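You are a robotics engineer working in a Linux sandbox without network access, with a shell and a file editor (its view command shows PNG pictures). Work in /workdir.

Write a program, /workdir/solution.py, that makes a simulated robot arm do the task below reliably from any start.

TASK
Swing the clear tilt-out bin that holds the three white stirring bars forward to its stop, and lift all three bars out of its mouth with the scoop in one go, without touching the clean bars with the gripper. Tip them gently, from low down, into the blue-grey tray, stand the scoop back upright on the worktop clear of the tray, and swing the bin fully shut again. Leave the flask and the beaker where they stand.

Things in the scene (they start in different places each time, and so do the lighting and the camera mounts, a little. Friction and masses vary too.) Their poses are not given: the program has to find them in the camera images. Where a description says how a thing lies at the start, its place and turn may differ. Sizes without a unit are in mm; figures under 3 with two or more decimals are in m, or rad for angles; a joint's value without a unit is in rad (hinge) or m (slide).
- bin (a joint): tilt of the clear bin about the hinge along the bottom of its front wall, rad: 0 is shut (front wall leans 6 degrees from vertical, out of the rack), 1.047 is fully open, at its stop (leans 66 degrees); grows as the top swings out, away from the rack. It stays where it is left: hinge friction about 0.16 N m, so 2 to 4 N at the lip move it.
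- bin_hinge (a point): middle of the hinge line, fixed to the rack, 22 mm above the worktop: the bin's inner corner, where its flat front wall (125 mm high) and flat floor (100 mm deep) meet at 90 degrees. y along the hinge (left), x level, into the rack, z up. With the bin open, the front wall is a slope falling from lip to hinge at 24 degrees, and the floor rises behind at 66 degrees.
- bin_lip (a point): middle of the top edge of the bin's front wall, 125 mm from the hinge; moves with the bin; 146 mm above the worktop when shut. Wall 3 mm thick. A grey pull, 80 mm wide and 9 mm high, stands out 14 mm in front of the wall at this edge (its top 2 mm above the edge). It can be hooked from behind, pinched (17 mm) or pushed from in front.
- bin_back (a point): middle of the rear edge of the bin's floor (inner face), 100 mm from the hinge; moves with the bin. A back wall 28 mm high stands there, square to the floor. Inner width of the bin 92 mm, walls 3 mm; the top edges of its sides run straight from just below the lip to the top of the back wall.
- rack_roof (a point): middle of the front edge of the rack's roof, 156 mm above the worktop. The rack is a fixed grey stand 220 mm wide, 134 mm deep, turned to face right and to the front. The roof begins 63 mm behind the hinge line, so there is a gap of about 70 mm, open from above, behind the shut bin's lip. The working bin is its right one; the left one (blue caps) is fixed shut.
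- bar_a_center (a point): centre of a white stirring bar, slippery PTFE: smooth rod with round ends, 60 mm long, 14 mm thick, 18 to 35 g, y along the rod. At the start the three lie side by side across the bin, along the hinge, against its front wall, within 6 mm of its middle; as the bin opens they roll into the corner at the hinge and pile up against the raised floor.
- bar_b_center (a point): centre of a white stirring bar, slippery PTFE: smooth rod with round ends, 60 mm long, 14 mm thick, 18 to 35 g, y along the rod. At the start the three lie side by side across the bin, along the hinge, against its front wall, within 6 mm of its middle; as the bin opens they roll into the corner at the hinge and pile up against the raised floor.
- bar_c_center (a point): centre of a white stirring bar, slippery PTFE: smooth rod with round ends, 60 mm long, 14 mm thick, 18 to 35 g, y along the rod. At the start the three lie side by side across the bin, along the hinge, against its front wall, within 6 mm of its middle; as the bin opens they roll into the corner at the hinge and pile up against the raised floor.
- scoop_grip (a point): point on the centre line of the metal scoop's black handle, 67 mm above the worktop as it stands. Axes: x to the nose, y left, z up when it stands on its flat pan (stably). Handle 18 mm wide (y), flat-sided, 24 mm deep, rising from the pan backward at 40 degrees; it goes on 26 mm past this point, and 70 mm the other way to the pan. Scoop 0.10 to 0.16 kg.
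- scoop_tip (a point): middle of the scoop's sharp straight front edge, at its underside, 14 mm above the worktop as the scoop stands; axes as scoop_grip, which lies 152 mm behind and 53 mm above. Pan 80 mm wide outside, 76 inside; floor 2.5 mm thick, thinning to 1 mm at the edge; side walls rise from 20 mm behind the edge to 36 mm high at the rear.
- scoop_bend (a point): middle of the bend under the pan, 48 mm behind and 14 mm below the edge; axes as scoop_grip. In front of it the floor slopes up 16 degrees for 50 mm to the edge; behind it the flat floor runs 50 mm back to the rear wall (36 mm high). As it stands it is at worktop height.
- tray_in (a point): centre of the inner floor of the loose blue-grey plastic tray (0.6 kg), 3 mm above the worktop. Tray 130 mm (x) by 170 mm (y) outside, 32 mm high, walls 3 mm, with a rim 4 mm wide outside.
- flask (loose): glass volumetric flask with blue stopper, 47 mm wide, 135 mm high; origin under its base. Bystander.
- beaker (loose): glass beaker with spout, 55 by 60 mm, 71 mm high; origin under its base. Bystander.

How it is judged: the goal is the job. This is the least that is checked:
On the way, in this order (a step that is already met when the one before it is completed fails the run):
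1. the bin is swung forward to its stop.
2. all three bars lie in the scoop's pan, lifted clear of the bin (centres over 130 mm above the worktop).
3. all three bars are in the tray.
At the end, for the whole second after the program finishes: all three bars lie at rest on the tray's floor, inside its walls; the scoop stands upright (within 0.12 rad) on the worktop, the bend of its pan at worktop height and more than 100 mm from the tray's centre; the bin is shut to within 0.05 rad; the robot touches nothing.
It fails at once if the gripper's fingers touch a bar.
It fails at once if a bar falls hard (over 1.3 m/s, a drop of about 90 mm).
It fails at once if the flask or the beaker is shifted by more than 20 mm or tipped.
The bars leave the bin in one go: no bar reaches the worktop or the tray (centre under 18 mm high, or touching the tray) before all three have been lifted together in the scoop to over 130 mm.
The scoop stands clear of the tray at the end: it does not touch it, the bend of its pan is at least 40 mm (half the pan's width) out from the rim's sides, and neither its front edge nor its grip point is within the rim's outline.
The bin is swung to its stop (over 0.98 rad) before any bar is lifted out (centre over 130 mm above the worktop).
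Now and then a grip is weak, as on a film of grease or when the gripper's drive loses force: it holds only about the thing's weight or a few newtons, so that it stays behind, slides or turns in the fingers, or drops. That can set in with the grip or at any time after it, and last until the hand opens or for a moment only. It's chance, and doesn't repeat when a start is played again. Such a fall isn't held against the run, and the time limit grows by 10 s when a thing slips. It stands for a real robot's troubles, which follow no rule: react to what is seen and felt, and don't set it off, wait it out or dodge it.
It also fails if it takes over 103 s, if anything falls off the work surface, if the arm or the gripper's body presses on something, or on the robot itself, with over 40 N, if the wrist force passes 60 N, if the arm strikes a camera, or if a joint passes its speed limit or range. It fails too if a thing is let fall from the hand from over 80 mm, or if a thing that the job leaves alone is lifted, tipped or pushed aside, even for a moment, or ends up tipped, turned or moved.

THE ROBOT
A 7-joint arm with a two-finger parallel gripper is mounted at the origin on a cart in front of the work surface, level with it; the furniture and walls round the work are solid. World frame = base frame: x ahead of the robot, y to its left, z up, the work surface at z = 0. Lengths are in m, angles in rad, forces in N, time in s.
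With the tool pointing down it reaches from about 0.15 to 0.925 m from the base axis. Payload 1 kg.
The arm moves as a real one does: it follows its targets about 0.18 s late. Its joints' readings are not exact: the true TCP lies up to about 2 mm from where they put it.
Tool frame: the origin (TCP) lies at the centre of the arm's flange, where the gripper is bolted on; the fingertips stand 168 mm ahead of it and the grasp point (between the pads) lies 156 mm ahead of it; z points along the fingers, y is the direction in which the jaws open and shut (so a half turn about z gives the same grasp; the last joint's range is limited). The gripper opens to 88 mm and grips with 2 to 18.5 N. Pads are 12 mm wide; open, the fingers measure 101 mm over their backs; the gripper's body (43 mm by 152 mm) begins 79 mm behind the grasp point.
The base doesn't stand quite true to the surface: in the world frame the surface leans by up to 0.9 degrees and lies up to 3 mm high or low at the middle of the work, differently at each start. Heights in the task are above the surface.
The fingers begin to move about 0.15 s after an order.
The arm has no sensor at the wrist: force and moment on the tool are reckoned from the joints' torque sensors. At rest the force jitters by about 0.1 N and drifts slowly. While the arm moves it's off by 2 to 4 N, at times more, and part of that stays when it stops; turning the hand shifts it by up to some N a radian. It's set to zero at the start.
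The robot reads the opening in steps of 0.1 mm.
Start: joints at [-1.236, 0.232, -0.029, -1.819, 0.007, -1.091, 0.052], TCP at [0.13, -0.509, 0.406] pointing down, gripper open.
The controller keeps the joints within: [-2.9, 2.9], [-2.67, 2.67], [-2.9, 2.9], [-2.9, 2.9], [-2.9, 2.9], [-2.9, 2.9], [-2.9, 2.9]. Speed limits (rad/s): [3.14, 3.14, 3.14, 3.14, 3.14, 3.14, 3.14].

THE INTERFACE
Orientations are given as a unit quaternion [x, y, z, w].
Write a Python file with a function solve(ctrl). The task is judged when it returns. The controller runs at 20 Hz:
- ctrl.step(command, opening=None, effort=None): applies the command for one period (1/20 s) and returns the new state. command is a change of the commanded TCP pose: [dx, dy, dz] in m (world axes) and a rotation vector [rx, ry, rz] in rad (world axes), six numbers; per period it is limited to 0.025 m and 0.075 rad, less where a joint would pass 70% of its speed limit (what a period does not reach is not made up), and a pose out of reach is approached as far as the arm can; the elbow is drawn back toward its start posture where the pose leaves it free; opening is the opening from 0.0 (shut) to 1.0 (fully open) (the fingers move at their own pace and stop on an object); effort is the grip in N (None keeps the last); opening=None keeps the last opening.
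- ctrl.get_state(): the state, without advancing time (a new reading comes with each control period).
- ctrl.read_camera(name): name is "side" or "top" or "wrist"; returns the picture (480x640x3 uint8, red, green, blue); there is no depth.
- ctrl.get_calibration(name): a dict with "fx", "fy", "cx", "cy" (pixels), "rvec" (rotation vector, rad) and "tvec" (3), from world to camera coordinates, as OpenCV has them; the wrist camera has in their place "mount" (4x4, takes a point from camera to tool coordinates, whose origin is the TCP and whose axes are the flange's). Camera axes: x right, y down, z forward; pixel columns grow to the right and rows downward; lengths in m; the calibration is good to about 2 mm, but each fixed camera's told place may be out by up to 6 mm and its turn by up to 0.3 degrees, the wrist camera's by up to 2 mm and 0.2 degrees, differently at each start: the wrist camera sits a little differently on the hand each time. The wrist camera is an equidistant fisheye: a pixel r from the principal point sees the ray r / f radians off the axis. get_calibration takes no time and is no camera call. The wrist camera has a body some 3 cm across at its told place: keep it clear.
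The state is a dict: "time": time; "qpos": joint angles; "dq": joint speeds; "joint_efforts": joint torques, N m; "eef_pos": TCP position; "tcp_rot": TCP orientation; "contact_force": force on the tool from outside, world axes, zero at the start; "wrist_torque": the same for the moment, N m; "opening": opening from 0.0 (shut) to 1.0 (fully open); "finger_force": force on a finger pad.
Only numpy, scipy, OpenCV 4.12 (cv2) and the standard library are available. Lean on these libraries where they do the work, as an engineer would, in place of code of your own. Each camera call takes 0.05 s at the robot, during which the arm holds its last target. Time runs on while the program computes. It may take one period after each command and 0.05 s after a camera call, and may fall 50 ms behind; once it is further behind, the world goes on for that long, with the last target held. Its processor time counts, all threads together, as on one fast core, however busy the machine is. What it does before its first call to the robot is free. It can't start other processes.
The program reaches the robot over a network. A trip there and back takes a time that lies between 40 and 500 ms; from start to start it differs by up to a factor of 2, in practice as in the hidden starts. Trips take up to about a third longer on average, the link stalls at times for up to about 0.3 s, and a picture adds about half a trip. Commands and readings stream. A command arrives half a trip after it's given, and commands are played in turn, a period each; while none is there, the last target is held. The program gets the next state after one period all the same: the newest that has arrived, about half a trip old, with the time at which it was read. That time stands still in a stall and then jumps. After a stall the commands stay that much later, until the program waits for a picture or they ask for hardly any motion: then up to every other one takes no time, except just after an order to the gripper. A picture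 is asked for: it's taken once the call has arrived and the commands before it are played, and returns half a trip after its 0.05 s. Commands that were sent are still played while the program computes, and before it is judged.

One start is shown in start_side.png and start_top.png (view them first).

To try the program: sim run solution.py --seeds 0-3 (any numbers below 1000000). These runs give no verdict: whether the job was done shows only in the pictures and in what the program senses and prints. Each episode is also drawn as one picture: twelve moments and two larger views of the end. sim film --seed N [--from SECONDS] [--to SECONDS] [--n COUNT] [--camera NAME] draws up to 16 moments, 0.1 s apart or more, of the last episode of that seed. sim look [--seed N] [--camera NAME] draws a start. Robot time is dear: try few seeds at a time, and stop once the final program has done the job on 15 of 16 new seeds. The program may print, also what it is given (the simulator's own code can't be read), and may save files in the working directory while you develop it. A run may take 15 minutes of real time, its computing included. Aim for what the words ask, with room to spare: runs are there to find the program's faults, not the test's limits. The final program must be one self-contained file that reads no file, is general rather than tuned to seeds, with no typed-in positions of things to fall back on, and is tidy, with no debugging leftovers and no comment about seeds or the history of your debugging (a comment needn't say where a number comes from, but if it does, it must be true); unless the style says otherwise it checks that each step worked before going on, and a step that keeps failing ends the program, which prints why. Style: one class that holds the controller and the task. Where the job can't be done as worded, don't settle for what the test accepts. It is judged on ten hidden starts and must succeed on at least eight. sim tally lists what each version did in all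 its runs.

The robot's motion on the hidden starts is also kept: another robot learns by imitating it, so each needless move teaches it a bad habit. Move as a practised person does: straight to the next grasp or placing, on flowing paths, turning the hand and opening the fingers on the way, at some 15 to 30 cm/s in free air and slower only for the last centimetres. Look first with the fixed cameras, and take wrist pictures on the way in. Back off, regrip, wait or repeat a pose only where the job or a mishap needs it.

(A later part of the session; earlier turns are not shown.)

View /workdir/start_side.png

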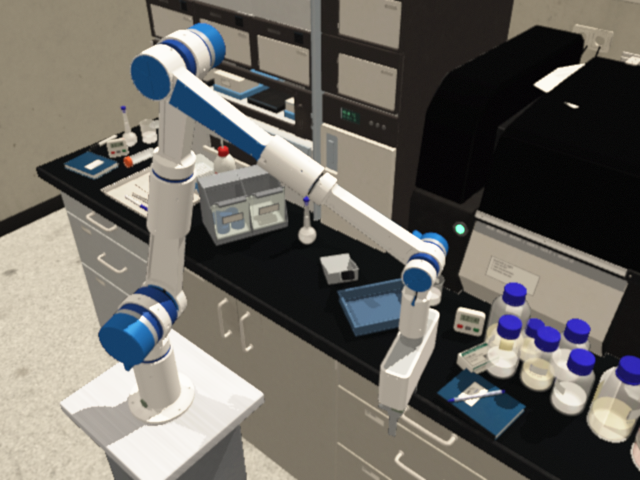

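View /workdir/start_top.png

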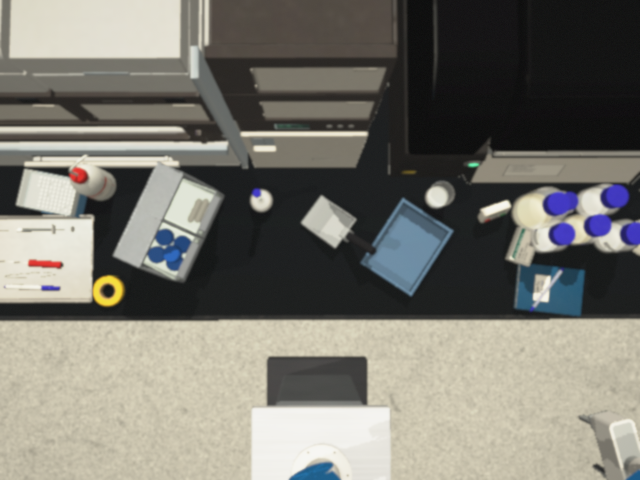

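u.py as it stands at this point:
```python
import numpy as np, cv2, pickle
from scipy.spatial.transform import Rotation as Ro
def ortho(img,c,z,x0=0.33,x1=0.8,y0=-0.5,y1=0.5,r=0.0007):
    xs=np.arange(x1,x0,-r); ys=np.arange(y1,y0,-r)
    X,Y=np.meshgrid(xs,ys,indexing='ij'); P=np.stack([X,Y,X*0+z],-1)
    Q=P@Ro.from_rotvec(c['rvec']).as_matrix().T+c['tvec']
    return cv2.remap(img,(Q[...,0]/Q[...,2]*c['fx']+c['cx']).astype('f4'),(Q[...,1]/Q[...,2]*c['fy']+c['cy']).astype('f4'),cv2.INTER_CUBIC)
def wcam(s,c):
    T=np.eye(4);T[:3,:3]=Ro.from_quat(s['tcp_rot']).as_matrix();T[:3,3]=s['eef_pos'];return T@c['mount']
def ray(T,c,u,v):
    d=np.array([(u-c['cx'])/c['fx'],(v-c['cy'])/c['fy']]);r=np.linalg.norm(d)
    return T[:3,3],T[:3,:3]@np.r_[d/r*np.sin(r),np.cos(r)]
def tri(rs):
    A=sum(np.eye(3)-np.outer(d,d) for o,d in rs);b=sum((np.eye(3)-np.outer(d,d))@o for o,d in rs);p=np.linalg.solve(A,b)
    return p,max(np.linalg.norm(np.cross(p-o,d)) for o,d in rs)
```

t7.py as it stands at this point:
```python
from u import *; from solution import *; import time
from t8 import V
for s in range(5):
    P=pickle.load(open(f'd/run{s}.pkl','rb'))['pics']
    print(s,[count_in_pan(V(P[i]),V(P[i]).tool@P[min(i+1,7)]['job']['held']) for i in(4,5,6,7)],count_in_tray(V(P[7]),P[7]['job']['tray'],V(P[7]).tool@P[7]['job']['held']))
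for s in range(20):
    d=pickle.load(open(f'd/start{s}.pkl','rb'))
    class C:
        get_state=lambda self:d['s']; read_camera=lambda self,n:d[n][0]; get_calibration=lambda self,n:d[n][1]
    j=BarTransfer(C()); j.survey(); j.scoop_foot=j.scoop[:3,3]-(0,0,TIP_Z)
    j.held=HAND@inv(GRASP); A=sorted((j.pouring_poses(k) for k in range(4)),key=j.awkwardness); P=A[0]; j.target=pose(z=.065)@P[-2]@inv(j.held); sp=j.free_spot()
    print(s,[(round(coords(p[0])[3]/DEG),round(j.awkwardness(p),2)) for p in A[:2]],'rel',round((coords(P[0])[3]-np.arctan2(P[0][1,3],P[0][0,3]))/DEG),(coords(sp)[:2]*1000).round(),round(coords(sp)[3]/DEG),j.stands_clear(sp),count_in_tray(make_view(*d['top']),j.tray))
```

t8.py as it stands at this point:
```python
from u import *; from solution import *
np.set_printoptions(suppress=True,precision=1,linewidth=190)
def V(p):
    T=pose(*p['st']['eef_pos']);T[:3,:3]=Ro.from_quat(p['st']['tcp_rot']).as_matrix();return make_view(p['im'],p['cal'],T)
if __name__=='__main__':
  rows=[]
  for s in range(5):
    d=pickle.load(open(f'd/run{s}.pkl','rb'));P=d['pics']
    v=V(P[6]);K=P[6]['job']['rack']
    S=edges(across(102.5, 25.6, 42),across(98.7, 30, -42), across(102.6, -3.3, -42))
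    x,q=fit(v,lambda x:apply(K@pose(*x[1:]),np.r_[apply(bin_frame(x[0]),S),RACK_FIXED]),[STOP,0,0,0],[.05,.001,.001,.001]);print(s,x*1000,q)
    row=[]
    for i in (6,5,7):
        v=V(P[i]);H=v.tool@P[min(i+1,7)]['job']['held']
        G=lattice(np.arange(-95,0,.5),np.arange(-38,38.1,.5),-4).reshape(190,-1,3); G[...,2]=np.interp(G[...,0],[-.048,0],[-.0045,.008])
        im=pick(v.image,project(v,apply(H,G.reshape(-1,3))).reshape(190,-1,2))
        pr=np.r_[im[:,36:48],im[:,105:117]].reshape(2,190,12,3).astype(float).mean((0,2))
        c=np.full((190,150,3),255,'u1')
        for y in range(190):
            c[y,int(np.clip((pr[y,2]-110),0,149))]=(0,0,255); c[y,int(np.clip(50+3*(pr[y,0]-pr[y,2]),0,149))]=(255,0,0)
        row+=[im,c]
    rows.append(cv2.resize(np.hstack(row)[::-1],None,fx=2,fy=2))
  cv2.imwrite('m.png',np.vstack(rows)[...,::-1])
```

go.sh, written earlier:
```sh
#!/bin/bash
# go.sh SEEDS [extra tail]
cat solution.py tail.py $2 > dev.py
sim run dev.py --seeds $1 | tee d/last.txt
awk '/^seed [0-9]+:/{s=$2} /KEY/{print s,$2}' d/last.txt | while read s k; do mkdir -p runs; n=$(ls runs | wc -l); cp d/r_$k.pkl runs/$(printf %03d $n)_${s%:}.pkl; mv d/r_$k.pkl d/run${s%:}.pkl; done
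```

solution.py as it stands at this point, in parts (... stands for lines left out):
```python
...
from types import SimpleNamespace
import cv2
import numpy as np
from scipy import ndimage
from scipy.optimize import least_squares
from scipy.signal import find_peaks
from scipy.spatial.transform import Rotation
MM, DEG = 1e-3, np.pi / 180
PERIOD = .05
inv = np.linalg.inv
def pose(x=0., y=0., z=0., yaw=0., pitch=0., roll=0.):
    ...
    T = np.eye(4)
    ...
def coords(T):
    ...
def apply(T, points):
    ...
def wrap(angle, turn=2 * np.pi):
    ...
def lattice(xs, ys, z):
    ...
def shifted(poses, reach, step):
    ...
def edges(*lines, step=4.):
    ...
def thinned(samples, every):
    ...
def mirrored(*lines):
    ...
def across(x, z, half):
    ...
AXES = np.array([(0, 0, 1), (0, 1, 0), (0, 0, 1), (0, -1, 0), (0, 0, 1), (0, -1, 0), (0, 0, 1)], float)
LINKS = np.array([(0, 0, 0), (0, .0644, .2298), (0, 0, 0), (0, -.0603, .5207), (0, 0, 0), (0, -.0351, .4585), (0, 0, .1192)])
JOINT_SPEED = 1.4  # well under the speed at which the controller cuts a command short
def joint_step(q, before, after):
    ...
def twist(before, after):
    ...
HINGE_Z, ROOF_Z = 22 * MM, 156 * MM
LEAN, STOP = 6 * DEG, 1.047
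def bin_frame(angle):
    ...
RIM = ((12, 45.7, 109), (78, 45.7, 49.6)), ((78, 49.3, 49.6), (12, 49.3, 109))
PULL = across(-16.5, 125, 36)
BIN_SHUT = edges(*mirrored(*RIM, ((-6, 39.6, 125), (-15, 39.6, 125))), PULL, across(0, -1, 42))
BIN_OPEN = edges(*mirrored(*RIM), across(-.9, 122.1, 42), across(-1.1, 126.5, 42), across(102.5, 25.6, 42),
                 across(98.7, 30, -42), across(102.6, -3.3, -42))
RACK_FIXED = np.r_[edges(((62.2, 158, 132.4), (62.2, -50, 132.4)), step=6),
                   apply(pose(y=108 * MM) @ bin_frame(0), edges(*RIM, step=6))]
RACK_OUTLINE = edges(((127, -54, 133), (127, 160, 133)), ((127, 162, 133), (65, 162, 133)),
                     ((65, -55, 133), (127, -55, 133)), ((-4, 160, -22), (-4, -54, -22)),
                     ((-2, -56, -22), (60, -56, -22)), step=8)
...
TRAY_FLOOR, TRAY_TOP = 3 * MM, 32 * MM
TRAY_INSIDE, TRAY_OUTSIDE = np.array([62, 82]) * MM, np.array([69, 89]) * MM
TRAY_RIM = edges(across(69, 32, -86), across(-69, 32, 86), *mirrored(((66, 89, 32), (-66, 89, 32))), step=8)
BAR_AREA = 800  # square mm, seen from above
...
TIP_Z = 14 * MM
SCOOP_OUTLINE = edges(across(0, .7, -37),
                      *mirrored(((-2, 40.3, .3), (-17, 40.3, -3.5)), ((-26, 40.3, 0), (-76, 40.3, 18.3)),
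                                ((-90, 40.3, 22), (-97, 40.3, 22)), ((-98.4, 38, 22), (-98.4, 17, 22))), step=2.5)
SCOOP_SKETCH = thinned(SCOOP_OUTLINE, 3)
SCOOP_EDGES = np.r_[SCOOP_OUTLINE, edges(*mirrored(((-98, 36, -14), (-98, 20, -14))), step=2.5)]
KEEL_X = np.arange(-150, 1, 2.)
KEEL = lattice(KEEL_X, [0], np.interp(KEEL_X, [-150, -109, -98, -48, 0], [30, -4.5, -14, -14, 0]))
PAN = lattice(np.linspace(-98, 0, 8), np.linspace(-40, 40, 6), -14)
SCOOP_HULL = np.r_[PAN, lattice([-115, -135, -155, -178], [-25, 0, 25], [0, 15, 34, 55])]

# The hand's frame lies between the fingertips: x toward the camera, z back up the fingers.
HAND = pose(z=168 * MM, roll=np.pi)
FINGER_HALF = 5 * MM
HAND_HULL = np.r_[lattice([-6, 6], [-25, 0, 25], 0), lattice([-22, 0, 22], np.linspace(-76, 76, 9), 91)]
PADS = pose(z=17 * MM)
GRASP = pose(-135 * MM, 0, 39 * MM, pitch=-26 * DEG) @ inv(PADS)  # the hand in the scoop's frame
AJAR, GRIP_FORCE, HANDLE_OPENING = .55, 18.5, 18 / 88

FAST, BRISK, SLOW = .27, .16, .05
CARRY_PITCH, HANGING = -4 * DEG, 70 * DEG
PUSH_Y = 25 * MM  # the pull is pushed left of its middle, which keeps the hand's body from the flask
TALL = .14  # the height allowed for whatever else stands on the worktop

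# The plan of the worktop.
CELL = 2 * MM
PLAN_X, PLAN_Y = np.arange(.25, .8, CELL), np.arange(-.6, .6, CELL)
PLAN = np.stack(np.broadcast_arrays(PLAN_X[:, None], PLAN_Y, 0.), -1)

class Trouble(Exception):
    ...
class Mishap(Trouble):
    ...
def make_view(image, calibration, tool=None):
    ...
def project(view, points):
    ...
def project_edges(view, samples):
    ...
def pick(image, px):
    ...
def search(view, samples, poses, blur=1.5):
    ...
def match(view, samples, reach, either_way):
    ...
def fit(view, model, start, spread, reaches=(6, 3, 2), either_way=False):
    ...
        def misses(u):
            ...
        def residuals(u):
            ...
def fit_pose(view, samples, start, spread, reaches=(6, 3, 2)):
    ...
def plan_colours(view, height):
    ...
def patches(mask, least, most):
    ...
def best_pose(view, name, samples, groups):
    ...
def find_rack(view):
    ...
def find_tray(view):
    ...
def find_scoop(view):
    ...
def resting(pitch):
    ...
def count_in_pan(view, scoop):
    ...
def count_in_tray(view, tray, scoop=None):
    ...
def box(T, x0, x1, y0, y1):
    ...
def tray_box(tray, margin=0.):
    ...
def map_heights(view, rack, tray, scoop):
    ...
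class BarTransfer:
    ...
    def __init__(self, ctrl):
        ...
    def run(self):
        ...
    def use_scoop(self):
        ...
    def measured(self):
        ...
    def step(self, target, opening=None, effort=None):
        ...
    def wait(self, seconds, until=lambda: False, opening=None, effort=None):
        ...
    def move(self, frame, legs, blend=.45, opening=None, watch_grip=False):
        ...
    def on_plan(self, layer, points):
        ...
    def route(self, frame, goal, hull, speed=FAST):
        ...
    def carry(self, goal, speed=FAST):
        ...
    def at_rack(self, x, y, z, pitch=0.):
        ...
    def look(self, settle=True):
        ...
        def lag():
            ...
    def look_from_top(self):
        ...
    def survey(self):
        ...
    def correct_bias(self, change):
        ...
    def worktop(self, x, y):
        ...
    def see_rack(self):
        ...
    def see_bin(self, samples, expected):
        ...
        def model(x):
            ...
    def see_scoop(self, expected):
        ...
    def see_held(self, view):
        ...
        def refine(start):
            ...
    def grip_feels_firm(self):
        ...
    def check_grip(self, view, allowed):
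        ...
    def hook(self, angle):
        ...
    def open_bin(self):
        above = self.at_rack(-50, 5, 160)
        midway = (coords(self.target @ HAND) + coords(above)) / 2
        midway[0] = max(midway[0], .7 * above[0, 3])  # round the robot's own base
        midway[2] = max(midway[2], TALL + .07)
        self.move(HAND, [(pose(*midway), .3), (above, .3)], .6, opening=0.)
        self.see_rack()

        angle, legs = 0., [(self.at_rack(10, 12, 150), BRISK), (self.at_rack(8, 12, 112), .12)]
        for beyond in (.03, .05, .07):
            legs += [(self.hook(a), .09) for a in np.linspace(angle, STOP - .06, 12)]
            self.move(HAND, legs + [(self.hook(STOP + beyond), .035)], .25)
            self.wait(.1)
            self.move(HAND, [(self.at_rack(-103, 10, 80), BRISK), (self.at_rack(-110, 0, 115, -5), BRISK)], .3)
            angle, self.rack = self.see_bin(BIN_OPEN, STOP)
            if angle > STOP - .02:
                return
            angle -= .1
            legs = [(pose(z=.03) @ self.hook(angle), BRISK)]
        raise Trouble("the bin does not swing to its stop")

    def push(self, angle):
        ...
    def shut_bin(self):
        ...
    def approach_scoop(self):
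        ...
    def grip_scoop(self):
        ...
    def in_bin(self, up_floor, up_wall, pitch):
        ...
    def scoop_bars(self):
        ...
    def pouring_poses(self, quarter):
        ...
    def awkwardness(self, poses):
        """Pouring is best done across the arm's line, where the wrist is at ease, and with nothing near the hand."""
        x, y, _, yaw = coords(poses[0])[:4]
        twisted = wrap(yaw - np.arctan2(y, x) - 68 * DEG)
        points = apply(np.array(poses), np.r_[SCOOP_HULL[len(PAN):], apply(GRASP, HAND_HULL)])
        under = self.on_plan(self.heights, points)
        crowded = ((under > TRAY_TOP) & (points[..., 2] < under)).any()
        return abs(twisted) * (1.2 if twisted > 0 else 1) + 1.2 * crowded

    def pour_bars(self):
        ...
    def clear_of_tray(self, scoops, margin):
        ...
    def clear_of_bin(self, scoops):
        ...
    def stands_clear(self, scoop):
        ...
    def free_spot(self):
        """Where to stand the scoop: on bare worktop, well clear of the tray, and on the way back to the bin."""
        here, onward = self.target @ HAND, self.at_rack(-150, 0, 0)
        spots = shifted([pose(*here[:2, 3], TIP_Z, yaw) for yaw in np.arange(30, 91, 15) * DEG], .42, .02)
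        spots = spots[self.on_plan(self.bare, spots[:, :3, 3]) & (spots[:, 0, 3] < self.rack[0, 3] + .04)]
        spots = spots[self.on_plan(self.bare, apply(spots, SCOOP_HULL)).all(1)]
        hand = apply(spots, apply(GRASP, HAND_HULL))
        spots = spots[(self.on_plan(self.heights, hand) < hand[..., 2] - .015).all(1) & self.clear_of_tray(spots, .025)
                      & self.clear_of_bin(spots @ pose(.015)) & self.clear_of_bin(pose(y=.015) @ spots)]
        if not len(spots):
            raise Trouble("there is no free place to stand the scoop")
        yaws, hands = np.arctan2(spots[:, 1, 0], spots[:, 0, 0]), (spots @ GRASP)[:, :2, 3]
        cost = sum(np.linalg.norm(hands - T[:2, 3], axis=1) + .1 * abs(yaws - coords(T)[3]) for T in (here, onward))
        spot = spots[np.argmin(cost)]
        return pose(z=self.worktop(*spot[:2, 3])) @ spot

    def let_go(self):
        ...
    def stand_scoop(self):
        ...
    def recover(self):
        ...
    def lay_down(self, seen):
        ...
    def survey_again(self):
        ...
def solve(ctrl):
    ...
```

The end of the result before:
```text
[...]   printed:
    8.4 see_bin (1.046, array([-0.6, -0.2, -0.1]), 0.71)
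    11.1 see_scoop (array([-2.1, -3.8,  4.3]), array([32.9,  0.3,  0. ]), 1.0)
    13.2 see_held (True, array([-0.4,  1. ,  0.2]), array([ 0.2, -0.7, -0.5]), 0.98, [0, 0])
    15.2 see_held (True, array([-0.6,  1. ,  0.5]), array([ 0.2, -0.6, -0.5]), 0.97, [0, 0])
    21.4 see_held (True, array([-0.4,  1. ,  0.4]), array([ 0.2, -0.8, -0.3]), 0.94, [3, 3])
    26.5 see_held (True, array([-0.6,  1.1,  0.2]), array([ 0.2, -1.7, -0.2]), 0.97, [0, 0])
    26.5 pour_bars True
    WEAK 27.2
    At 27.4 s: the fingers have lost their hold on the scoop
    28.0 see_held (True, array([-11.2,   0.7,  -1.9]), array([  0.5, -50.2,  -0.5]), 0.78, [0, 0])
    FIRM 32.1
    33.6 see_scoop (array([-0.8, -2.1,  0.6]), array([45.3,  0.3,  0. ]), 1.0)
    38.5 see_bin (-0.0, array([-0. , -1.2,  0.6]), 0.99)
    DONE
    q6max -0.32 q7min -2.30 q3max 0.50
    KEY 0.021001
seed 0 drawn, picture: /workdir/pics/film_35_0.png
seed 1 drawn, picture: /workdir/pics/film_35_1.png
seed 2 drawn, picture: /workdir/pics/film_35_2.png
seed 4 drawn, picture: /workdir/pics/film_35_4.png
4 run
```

```bash
cd /workdir; sim film --seed 2 --from 18 --to 28 --n 16 --camera wrist; sim film --seed 1 --from 13.5 --to 21 --n 16 --camera wrist; python3 -c "
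import cv2,numpy as np,glob,os
f=sorted(glob.glob('pics/part_*'),key=os.path.getmtime)[-2:]
cv2.imwrite('m.png',np.vstack([cv2.imread(x) for x in f]))"
```

View /workdir/m.png

```text
picture: /workdir/pics/part_1_2.png
picture: /workdir/pics/part_2_1.png
```

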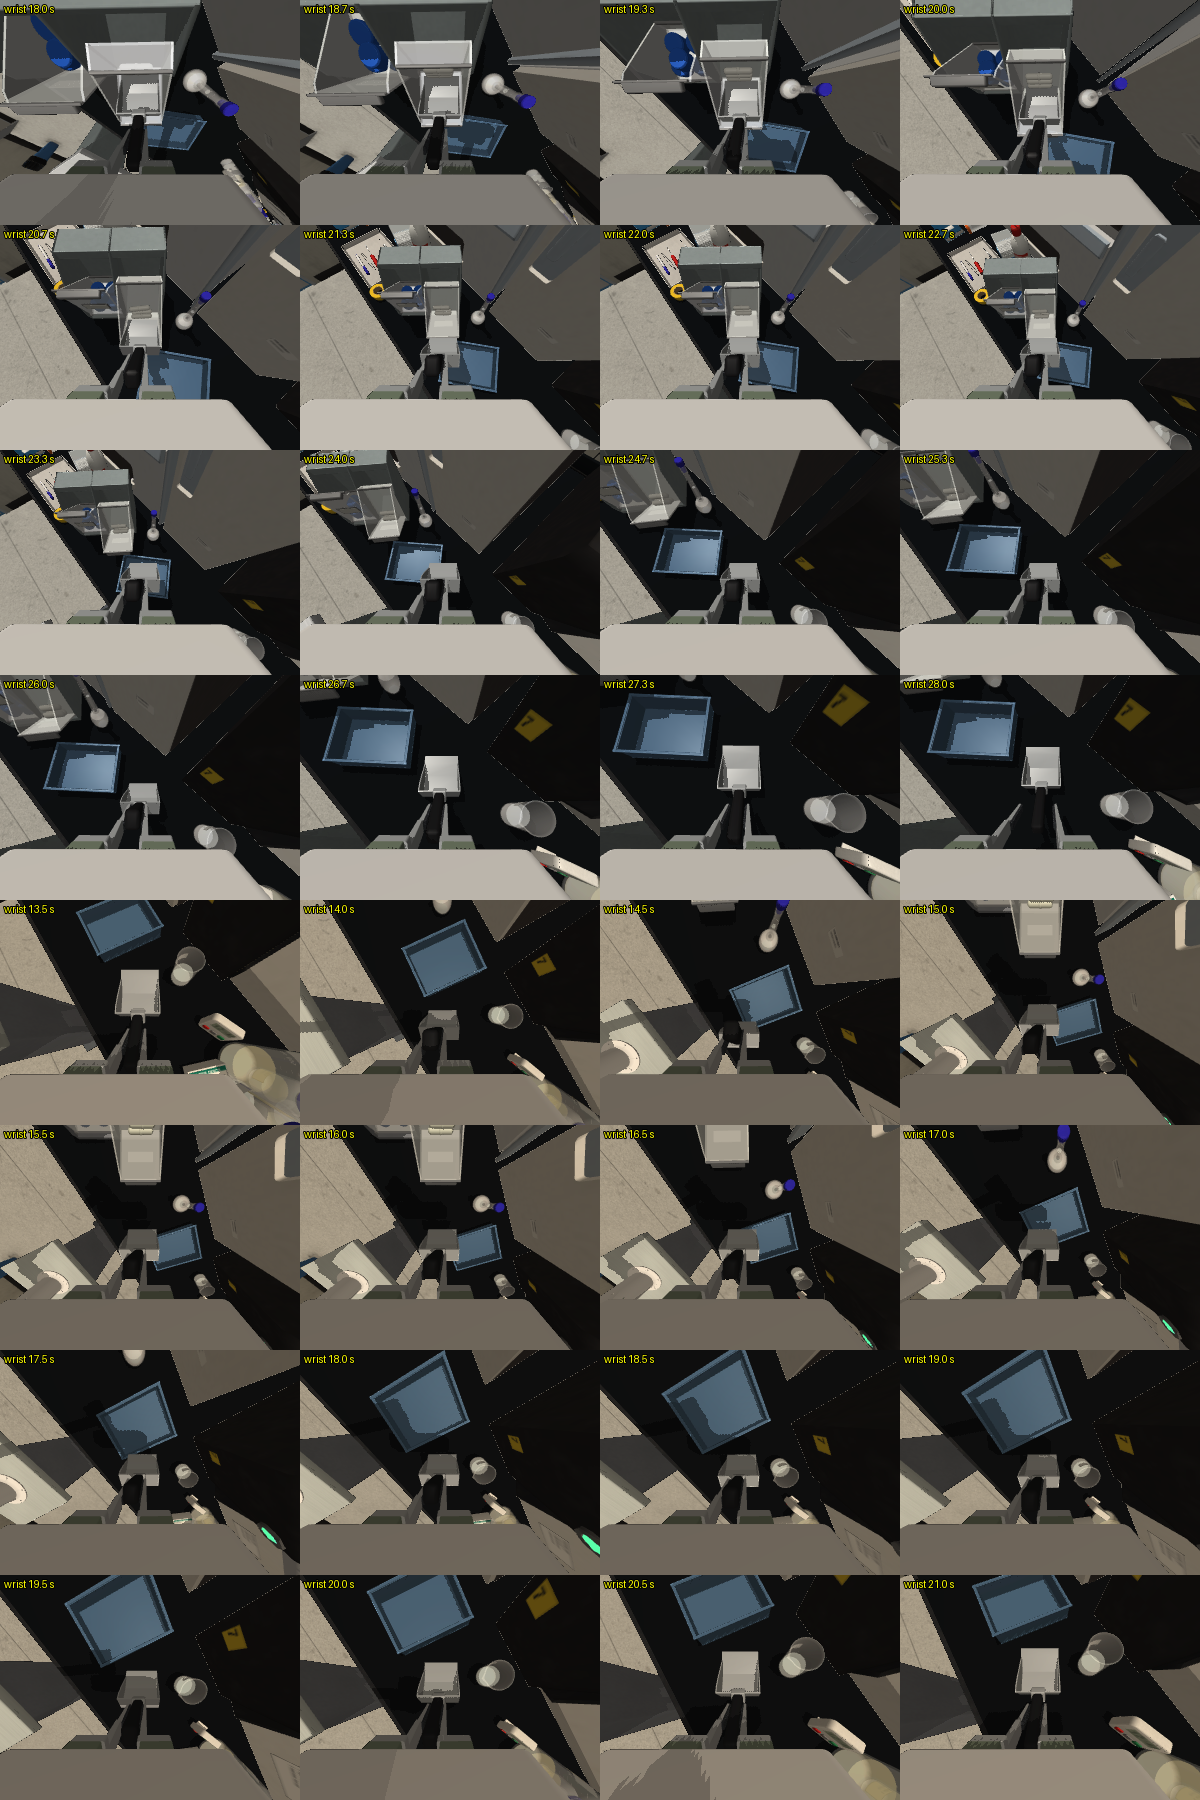

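```bash
cd /workdir; ./go.sh 5,6,8,10,12,13,15,17 | sed 's/array//g; s/  */ /g' | grep -v -e KEY -e drawn -e printed
```

```text
seed 5: ran (35.48 s, 0.27 s of it while the program computed)
 peaks (forces smoothed over 0.04 s; joint_speed as a share of its limit): {'wrist_N': 12.22, 'joint_speed': 0.34}
 8.3 see_bin (1.048, ([-0.1, -0.7, 0.2]), 0.75)
 10.3 see_scoop (([-4.4, -4.3, 1.9]), ([30.7, -0.2, 0.1]), 1.0)
 12.4 see_held (True, ([-0.5, 1.3, 1.6]), ([ 0.2, -0.6, -0.5]), 0.97, [0, 0])
 14.0 see_held (True, ([-0.7, 1.3, 1.7]), ([ 0.2, -0.6, -0.5]), 0.97, [0, 1])
 20.1 see_held (True, ([-0.5, 1.5, 2.2]), ([ 0.1, -1.4, 0. ]), 0.97, [3, 3])
 26.2 see_held (True, ([-0.8, 1.5, 2.6]), ([ 0. , -2.2, 0.1]), 0.84, [2, 0])
 26.2 pour_bars True
 29.8 see_scoop (([-0.3, -0.6, 0.7]), ([45. , -0.2, 0.1]), 1.0)
 34.1 see_bin (-0.0, ([-0.6, -0.6, 0.5]), 0.99)
 DONE
 q6max -0.34 q7min -2.06 q3max 0.50
seed 6: ran (36.57 s, 0.23 s of it while the program computed)
 peaks (forces smoothed over 0.04 s; joint_speed as a share of its limit): {'wrist_N': 10.83, 'joint_speed': 0.38}
 8.7 see_bin (1.04, ([-0.6, -0.6, -0.1]), 0.71)
 10.8 see_scoop (([-5.8, -2.4, 6.1]), ([43.2, 0.2, 0. ]), 1.0)
 13.1 see_held (True, ([-0.2, 1.4, 1. ]), ([ 0.3, -1. , -0.7]), 0.97, [0, 0])
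 14.6 see_held (True, ([-0.4, 1.5, 1. ]), ([ 0.2, -0.9, -0.8]), 0.97, [0, 0])
 20.9 see_held (True, ([-0.3, 1.9, 1.4]), ([-0. , -2.9, -0.1]), 1.0, [3, 3])
 27.0 see_held (True, ([-0.4, 1.8, 1.5]), ([ 0. , -3.4, -0.1]), 0.86, [1, 0])
 27.0 pour_bars True
 30.8 see_scoop (([ 0.2, -1.2, 0.6]), ([59.9, 0.2, 0.1]), 1.0)
 35.2 see_bin (0.001, ([ 0.1, -0.6, 0.3]), 0.99)
 DONE
 q6max -0.38 q7min -2.39 q3max 0.50
seed 8: stopped at 28.60 s: the arm or the gripper's body pressed on something with over 40 N (gripper body/arm wrist3 on plate_sampler_c6) (28.6 s, 0.21 s of it while the program computed)
 peaks (forces smoothed over 0.04 s; joint_speed as a share of its limit): {'wrist_N': 43.44, 'joint_speed': 0.38}
 8.6 see_bin (1.047, ([-0.7, 0. , 0. ]), 0.69)
 11.7 see_scoop (([-2.9, -4.4, 2.7]), ([36.9, 0.2, -0. ]), 1.0)
 13.8 see_held (True, ([-0.8, 0.3, 0.3]), ([ 0.3, -0.7, -0.7]), 0.97, [0, 0])
 16.0 see_held (True, ([-1.2, 0.2, 0.8]), ([ 0.4, -0.5, -0.7]), 0.97, [0, 1])
 22.2 see_held (True, ([-0.9, 0.4, 0.6]), ([ 0.2, -2. , -0.2]), 0.92, [3, 3])
 27.5 see_held (True, ([-1.1, 0.4, 0.3]), ([ 0.2, -2.6, -0.1]), 0.87, [0, 0])
 27.5 pour_bars True
seed 10: ran (36.43 s, 0.26 s of it while the program computed)
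 peaks (forces smoothed over 0.04 s; joint_speed as a share of its limit): {'wrist_N': 10.77, 'joint_speed': 0.41}
 8.7 see_bin (1.05, ([-0.7, 0.8, -0.1]), 0.71)
 10.6 see_scoop (([-4. , -1.9, 3.1]), ([56.8, 0.1, 0.1]), 1.0)
 12.7 see_held (True, ([ 0.5, -0.2, 1.3]), ([-0.1, -0.7, 0.3]), 0.97, [0, 0])
 14.4 see_held (True, ([ 0.3, -0.2, 1.5]), ([-0.1, -0.7, 0.3]), 0.97, [0, 0])
 20.5 see_held (True, ([ 0.4, -0.2, 1.7]), ([-0. , -1.2, 0.2]), 0.81, [3, 3])
 26.8 see_held (True, ([ 0.1, -0.3, 1.9]), ([ 0. , -2.2, 0.1]), 0.86, [1, 1])
 26.8 pour_bars True
 30.6 see_scoop (([-0. , -1.1, -0.1]), ([60.1, 0.2, 0.1]), 1.0)
 35.1 see_bin (0.002, ([ 0.5, -1.1, 0.1]), 0.99)
 DONE
 q6max -0.35 q7min -2.25 q3max 0.49
seed 12: ran (35.88 s, 0.13 s of it while the program computed)
 peaks (forces smoothed over 0.04 s; joint_speed as a share of its limit): {'wrist_N': 13.85, 'joint_speed': 0.41}
 8.3 see_bin (1.043, ([-0.8, -0.7, 0.2]), 0.71)
 10.3 see_scoop (([-4.1, -4.3, 6.2]), ([54.2, -0.1, -0.2]), 1.0)
 12.3 see_held (True, ([0.7, 1. , 1. ]), ([ 0.3, -0.6, -0.4]), 0.97, [0, 0])
 13.9 see_held (True, ([0.5, 1. , 1.1]), ([ 0.4, -0.6, -0.4]), 0.97, [1, 0])
 20.0 see_held (True, ([0.7, 0.9, 1. ]), ([ 0.3, -0.5, -0.2]), 0.87, [3, 3])
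 26.4 see_held (True, ([0.5, 0.8, 1.4]), ([ 0.2, -1.2, -0.1]), 0.82, [0, 0])
 26.4 pour_bars True
 29.8 see_scoop (([-0.7, -0.6, -1.2]), ([45.1, -0. , -0.2]), 1.0)
 34.5 see_bin (0.001, ([-0.2, -1.2, 0.4]), 0.99)
 DONE
 q6max -0.27 q7min -2.02 q3max 0.51
seed 13: ran (36.73 s, 0.33 s of it while the program computed)
 peaks (forces smoothed over 0.04 s; joint_speed as a share of its limit): {'wrist_N': 12.37, 'joint_speed': 0.34}
 8.3 see_bin (1.048, ([-1.1, 0.1, -0.1]), 0.76)
 11.2 see_scoop (([-5.9, -1.6, 2.6]), ([44.3, 0.1, 0. ]), 1.0)
 13.4 see_held (True, ([0.2, 1.7, 0.7]), ([ 0.4, -0.7, -0.9]), 0.97, [0, 0])
 15.7 see_held (True, ([0. , 1.7, 0.9]), ([ 0.5, -0.6, -1. ]), 0.96, [0, 1])
 22.0 see_held (True, ([0.8, 2.2, 2.6]), ([ 0.3, 0.1, -0.1]), 0.74, [3, 3])
 27.5 see_held (True, ([0.1, 2.1, 2. ]), ([ 0.2, -2.1, -0.1]), 0.97, [2, 2])
 27.5 pour_bars True
 30.5 see_scoop (([ 0. , -0.3, 1. ]), ([74.9, -0.1, 0.1]), 1.0)
 35.3 see_bin (0.002, ([-0.1, -2. , 0.4]), 0.99)
 DONE
 q6max -0.35 q7min -2.20 q3max 0.50
seed 15: ran (37.87 s, 0.28 s of it while the program computed)
 peaks (forces smoothed over 0.04 s; joint_speed as a share of its limit): {'wrist_N': 11.88, 'joint_speed': 0.42}
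 8.7 see_bin (1.041, ([-1.1, 0.1, -0.1]), 0.77)
 10.9 see_scoop (([-5.4, -3.6, 2.2]), ([56.6, -0.4, -0. ]), 1.0)
 13.3 see_held (True, ([-0.1, -0.6, 2. ]), ([-0. , -0.6, 0.3]), 0.98, [0, 0])
 14.9 see_held (True, ([-0.3, -0.8, 2.2]), ([-0. , -0.5, 0.4]), 0.97, [0, 0])
 21.0 see_held (True, ([-0.2, -0.7, 2.7]), ([ 0. , -0.7, 0.3]), 0.92, [3, 3])
 27.9 see_held (True, ([-0.4, -0.9, 2.9]), ([ 0. , -1.5, 0.1]), 0.85, [0, 0])
 27.9 pour_bars True
 31.8 see_scoop (([-1.6, -0.9, -0.3]), ([30. , -0.2, 0.1]), 1.0)
 36.5 see_bin (0.0, ([ 0.5, -1.4, 0.5]), 0.99)
 DONE
 q6max -0.25 q7min -1.93 q3max 0.50
seed 17: ran (35.53 s, 0.17 s of it while the program computed)
 peaks (forces smoothed over 0.04 s; joint_speed as a share of its limit): {'wrist_N': 10.9, 'joint_speed': 0.39}
 8.3 see_bin (1.037, ([-0.7, -0.2, 0.2]), 0.77)
 10.3 see_scoop (([-4.9, -2.4, 5.8]), ([41.7, -0.2, 0. ]), 1.0)
 12.4 see_held (True, ([0.1, 0.8, 1.9]), ([ 0.1, -4.7, 0.1]), 0.97, [0, 0])
 13.8 see_held (True, ([-0. , 0.8, 2.3]), ([ 0.1, -4.6, 0.1]), 0.98, [0, 0])
 20.0 see_held (True, ([0.1, 0.8, 2.4]), ([ 0.2, -5.7, 0.2]), 0.82, [3, 3])
 26.1 see_held (True, ([-0. , 0.7, 2.5]), ([ 0.2, -6. , 0.2]), 0.93, [0, 0])
 26.1 pour_bars True
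 29.9 see_scoop (([-1.5, -0.8, 0.5]), ([30. , -0.3, 0. ]), 1.0)
 34.2 see_bin (0.001, ([-0.5, -1.6, 0.3]), 0.99)
 DONE
 q6max -0.38 q7min -2.15 q3max 0.50
8 run
```

View /workdir/pics/film_43_8.png

```bash
cd /workdir; ls pics | tail -12; python3 - <<'E'
from u import *; from solution import *; import glob
np.set_printoptions(suppress=True,precision=1,linewidth=190)
for n in sorted(glob.glob('runs/*'))[5:]:
    d=pickle.load(open(n,'rb')); K=d['job']['rack']
    X=[x for x in d['log'] if x[2]=='open_bin' and x[0]['time']>5]; z=np.array([x[0]['eef_pos'][2] for x in X]); k=z.argmin(); F=np.array([x[0]['contact_force'] for x in X])@K[:3,:3]
    Y=[x for x in d['log'] if x[2]=='shut_bin'][-45:]; G=np.array([x[0]['contact_force'] for x in Y])@K[:3,:3]
    print(n,'open Fz rise',(F[k-3:k+3,2].max()-np.median(F[k-16:k-8,2])).round(1),'shut Fx',(G[:,0].min()-np.median(G[:12,0])).round(1))
E
```

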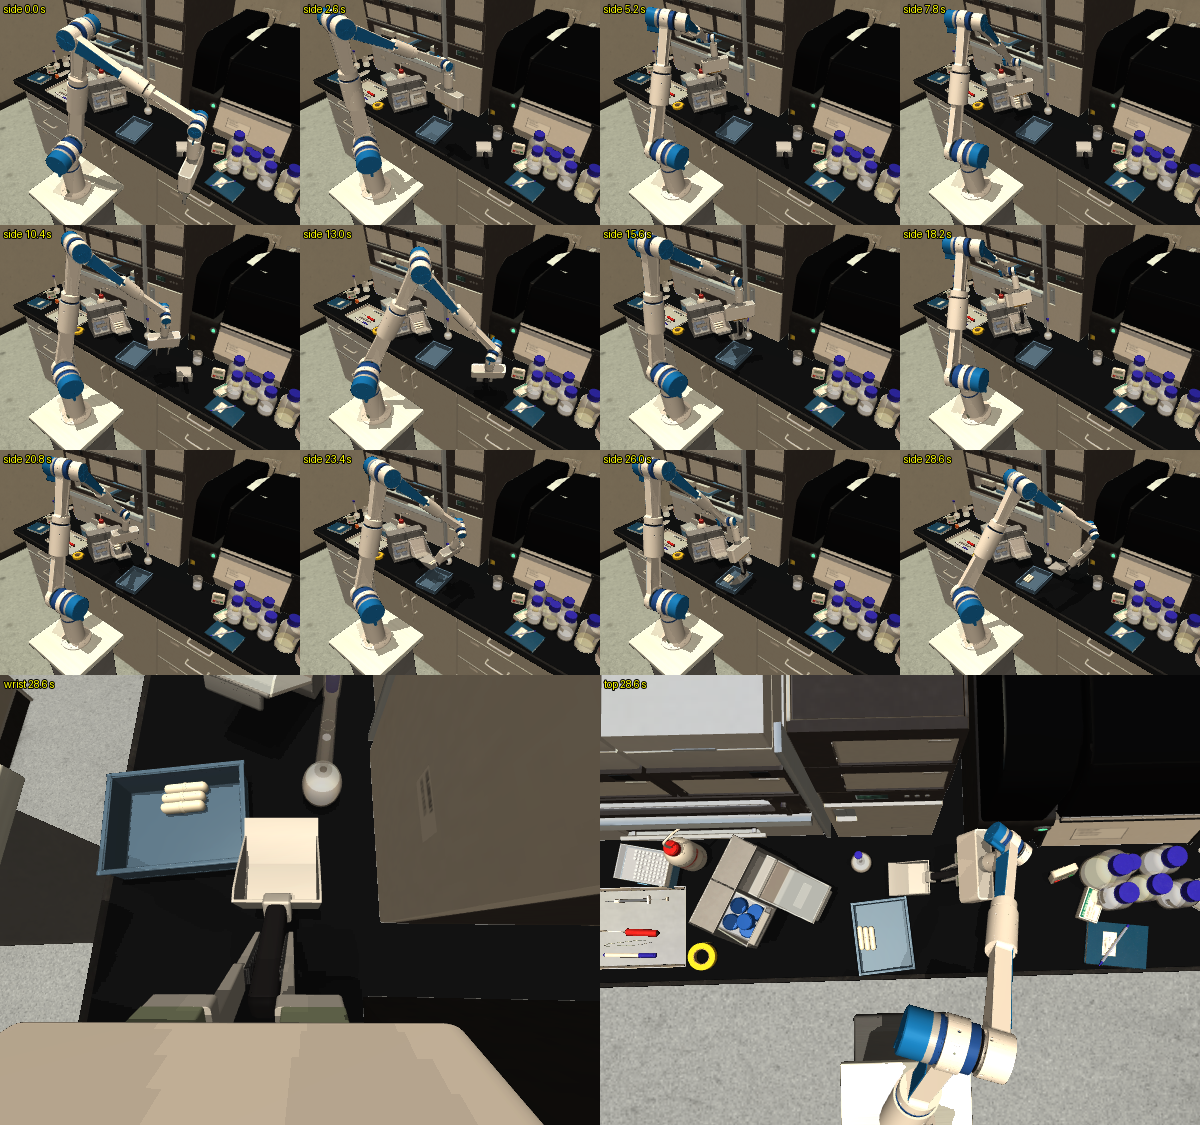

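```text
film_43_8.png
look_1.png
look_2.png
look_3.png
look_4.png
look_5.png
look_6.png
look_7.png
look_8.png
part_0_0.png
part_1_2.png
part_2_1.png
runs/005_3.pkl open Fz rise 0.1 shut Fx -3.3
runs/006_7.pkl open Fz rise 2.2 shut Fx -4.6
runs/007_9.pkl open Fz rise 3.2 shut Fx -3.9
runs/008_11.pkl open Fz rise 9.3 shut Fx -4.8
runs/009_0.pkl open Fz rise 1.7 shut Fx -3.9
runs/010_1.pkl open Fz rise 6.3 shut Fx -3.9
runs/011_2.pkl open Fz rise 5.9 shut Fx -3.9
runs/012_4.pkl open Fz rise 7.1 shut Fx -5.2
runs/013_5.pkl open Fz rise 1.5 shut Fx -3.5
runs/014_6.pkl open Fz rise 0.4 shut Fx -4.3
runs/015_10.pkl open Fz rise 8.0 shut Fx -1.9
runs/016_12.pkl open Fz rise -0.1 shut Fx -6.2
runs/017_13.pkl open Fz rise 1.4 shut Fx -4.3
runs/018_15.pkl open Fz rise 0.1 shut Fx -7.7
runs/019_17.pkl open Fz rise 0.7 shut Fx -3.3
```

```bash
cd /workdir; python3 - <<'E'
s=open('solution.py').read()
def rep(a,b):
    global s
    assert s.count(a)==1,(s.count(a),a); s=s.replace(a,b)
rep("HAND_HULL = np.r_[lattice([-6, 6], [-25, 0, 25], 0), lattice([-22, 0, 22], np.linspace(-76, 76, 9), 91)]",
"""HAND_HULL = np.r_[lattice([-6, 6], [-25, 0, 25], 0), lattice([-22, 0, 22], np.linspace(-76, 76, 9), 91),
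                  lattice([92], [-37, -5], 135), lattice([-55, 55], [-55, 55], 287)]  # fingers, body, camera, wrist""")
rep("TALL = .14","WORK_X = .65  # the hand keeps this side of the instruments behind the worktop, some too dark to see\nTALL = .14")
rep("+ 1.2 * crowded","+ 1.2 * crowded + 2.5 * (points[..., 0].max() > WORK_X)")
rep("(spots[:, 0, 3] < self.rack[0, 3] + .04)]\n","(spots[:, 0, 3] < WORK_X - .03)]\n")
rep("""        spots = spots[(self.on_plan(self.heights, hand) < hand[..., 2] - .015).all(1) & self.clear_of_tray(spots, .025)
                      & self""","""        roomy = (self.on_plan(self.heights, hand) < hand[..., 2] - .015) & (hand[..., 0] < WORK_X - .02)
        spots = spots[roomy.all(1) & self.clear_of_tray(spots, .025)
                      & self""")
rep("(.03, .05, .07)","(.04, .06, .08)")
open('solution.py','w').write(s)
E
python3 t7.py | tail -20 | sed 's/np.float64//g'
cat > t10.py <<'E'
from u import *; from solution import *; import glob
from t8 import V
np.set_printoptions(suppress=True,precision=1,linewidth=190)
for n in sorted(glob.glob('runs/*'))[5:]:
    P=pickle.load(open(n,'rb'))['pics']; k=[i for i,p in enumerate(P) if p['tag']=='pour_bars'][0]
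    out=[]
    for sp,ew in (([.001,.001,.001,.01,.03,.004],True),([.0002,.0002,.0002,.004,.03,.001],True),([.0002,.0002,.0002,.004,.03,.001],False)):
        h=P[k-1]['job']['held']; r=[]
        for p in (P[k-1],P[k]):
            v=V(p); pads=v.tool@HAND@PADS; st=inv(HAND@PADS)@h
            x,q=fit(v,lambda x:apply(pads@pose(*x)@st,SCOOP_EDGES),np.zeros(6),sp,(8,4,2),ew); r+=[x[4]/DEG,q*100]
        out.append(np.array(r))
    print(n,*out)
E
python3 t10.py
```

```text
runs/005_3.pkl [ 1.6 88.1 -0.9 25.4] [ 1.7 88.1 -0.2 19.5] [ 1.7 88.1 -0.2 15.3]
runs/006_7.pkl [ 1.  89.8  2.2 92.4] [ 1.1 90.7  2.2 92.4] [ 1.1 90.7  2.2 92.4]
runs/007_9.pkl [ 1.5 99.2  2.  86.4] [ 1.7 97.5  2.1 84.7] [ 1.7 97.5  2.1 83.9]
runs/008_11.pkl [ 1.8 97.5  1.9 99.2] [ 1.7 96.6  2.  99.2] [ 1.7 96.6  2.  99.2]
runs/009_0.pkl [ 1.8 88.1  2.9 96.6] [ 1.8 87.3  3.  94.1] [ 1.8 87.3  3.  93.2]
runs/010_1.pkl [ 1.7 85.6  2.1 97.5] [ 1.7 86.4  2.1 96.6] [ 1.7 85.6  2.1 96.6]
runs/011_2.pkl [ 0.4 89.   0.8 98.3] [ 0.4 89.8  0.8 98.3] [ 0.4 89.8  0.8 98.3]
runs/012_4.pkl [ 0.2 94.1  1.1 97.5] [ 0.2 93.2  1.  98.3] [ 0.2 93.2  1.  98.3]
runs/013_5.pkl [ 0.8 97.5  1.7 83.9] [ 1.  95.8  1.8 83.1] [ 1.  95.8  1.8 78.8]
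runs/014_6.pkl [  2.  100.    2.5  86.4] [ 2.1 98.3  2.6 84.7] [ 2.1 98.3  2.6 85.6]
runs/015_10.pkl [ 0.5 81.4  1.5 85.6] [ 0.6 81.4  1.6 84.7] [ 0.6 81.4  1.6 82.2]
runs/016_12.pkl [-0.1 87.3  0.6 82.2] [-0.1 87.3  0.7 83.1] [-0.1 87.3  0.7 83.1]
runs/017_13.pkl [-0.6 73.7  1.7 96.6] [ 1.5 89.8  1.9 96.6] [ 1.5 89.8  1.9 93.2]
runs/018_15.pkl [ 0.2 92.4  1.  84.7] [ 0.4 90.7  1.1 83.1] [ 0.4 90.7  1.1 78. ]
runs/019_17.pkl [ 1.1 82.2  1.4 93.2] [ 1.1 81.4  1.5 92.4] [ 1.1 81.4  1.5 92.4]
Traceback (most recent call last):
  File "/workdir/t7.py", line 5, in <module>
    print(s,[count_in_pan(V(P[i]),V(P[i]).tool@P[min(i+1,7)]['job']['held']) for i in(4,5,6,7)],count_in_tray(V(P[7]),P[7]['job']['tray'],V(P[7]).tool@P[7]['job']['held']))
                                  ~~~~~~~~~~~~^~~~~~~~~~~~~~~~~~~~~~~~~~~~~
ValueError: matmul: Input operand 1 does not have enough dimensions (has 0, gufunc core with signature (n?,k),(k,m?)->(n?,m?) requires 1)
```

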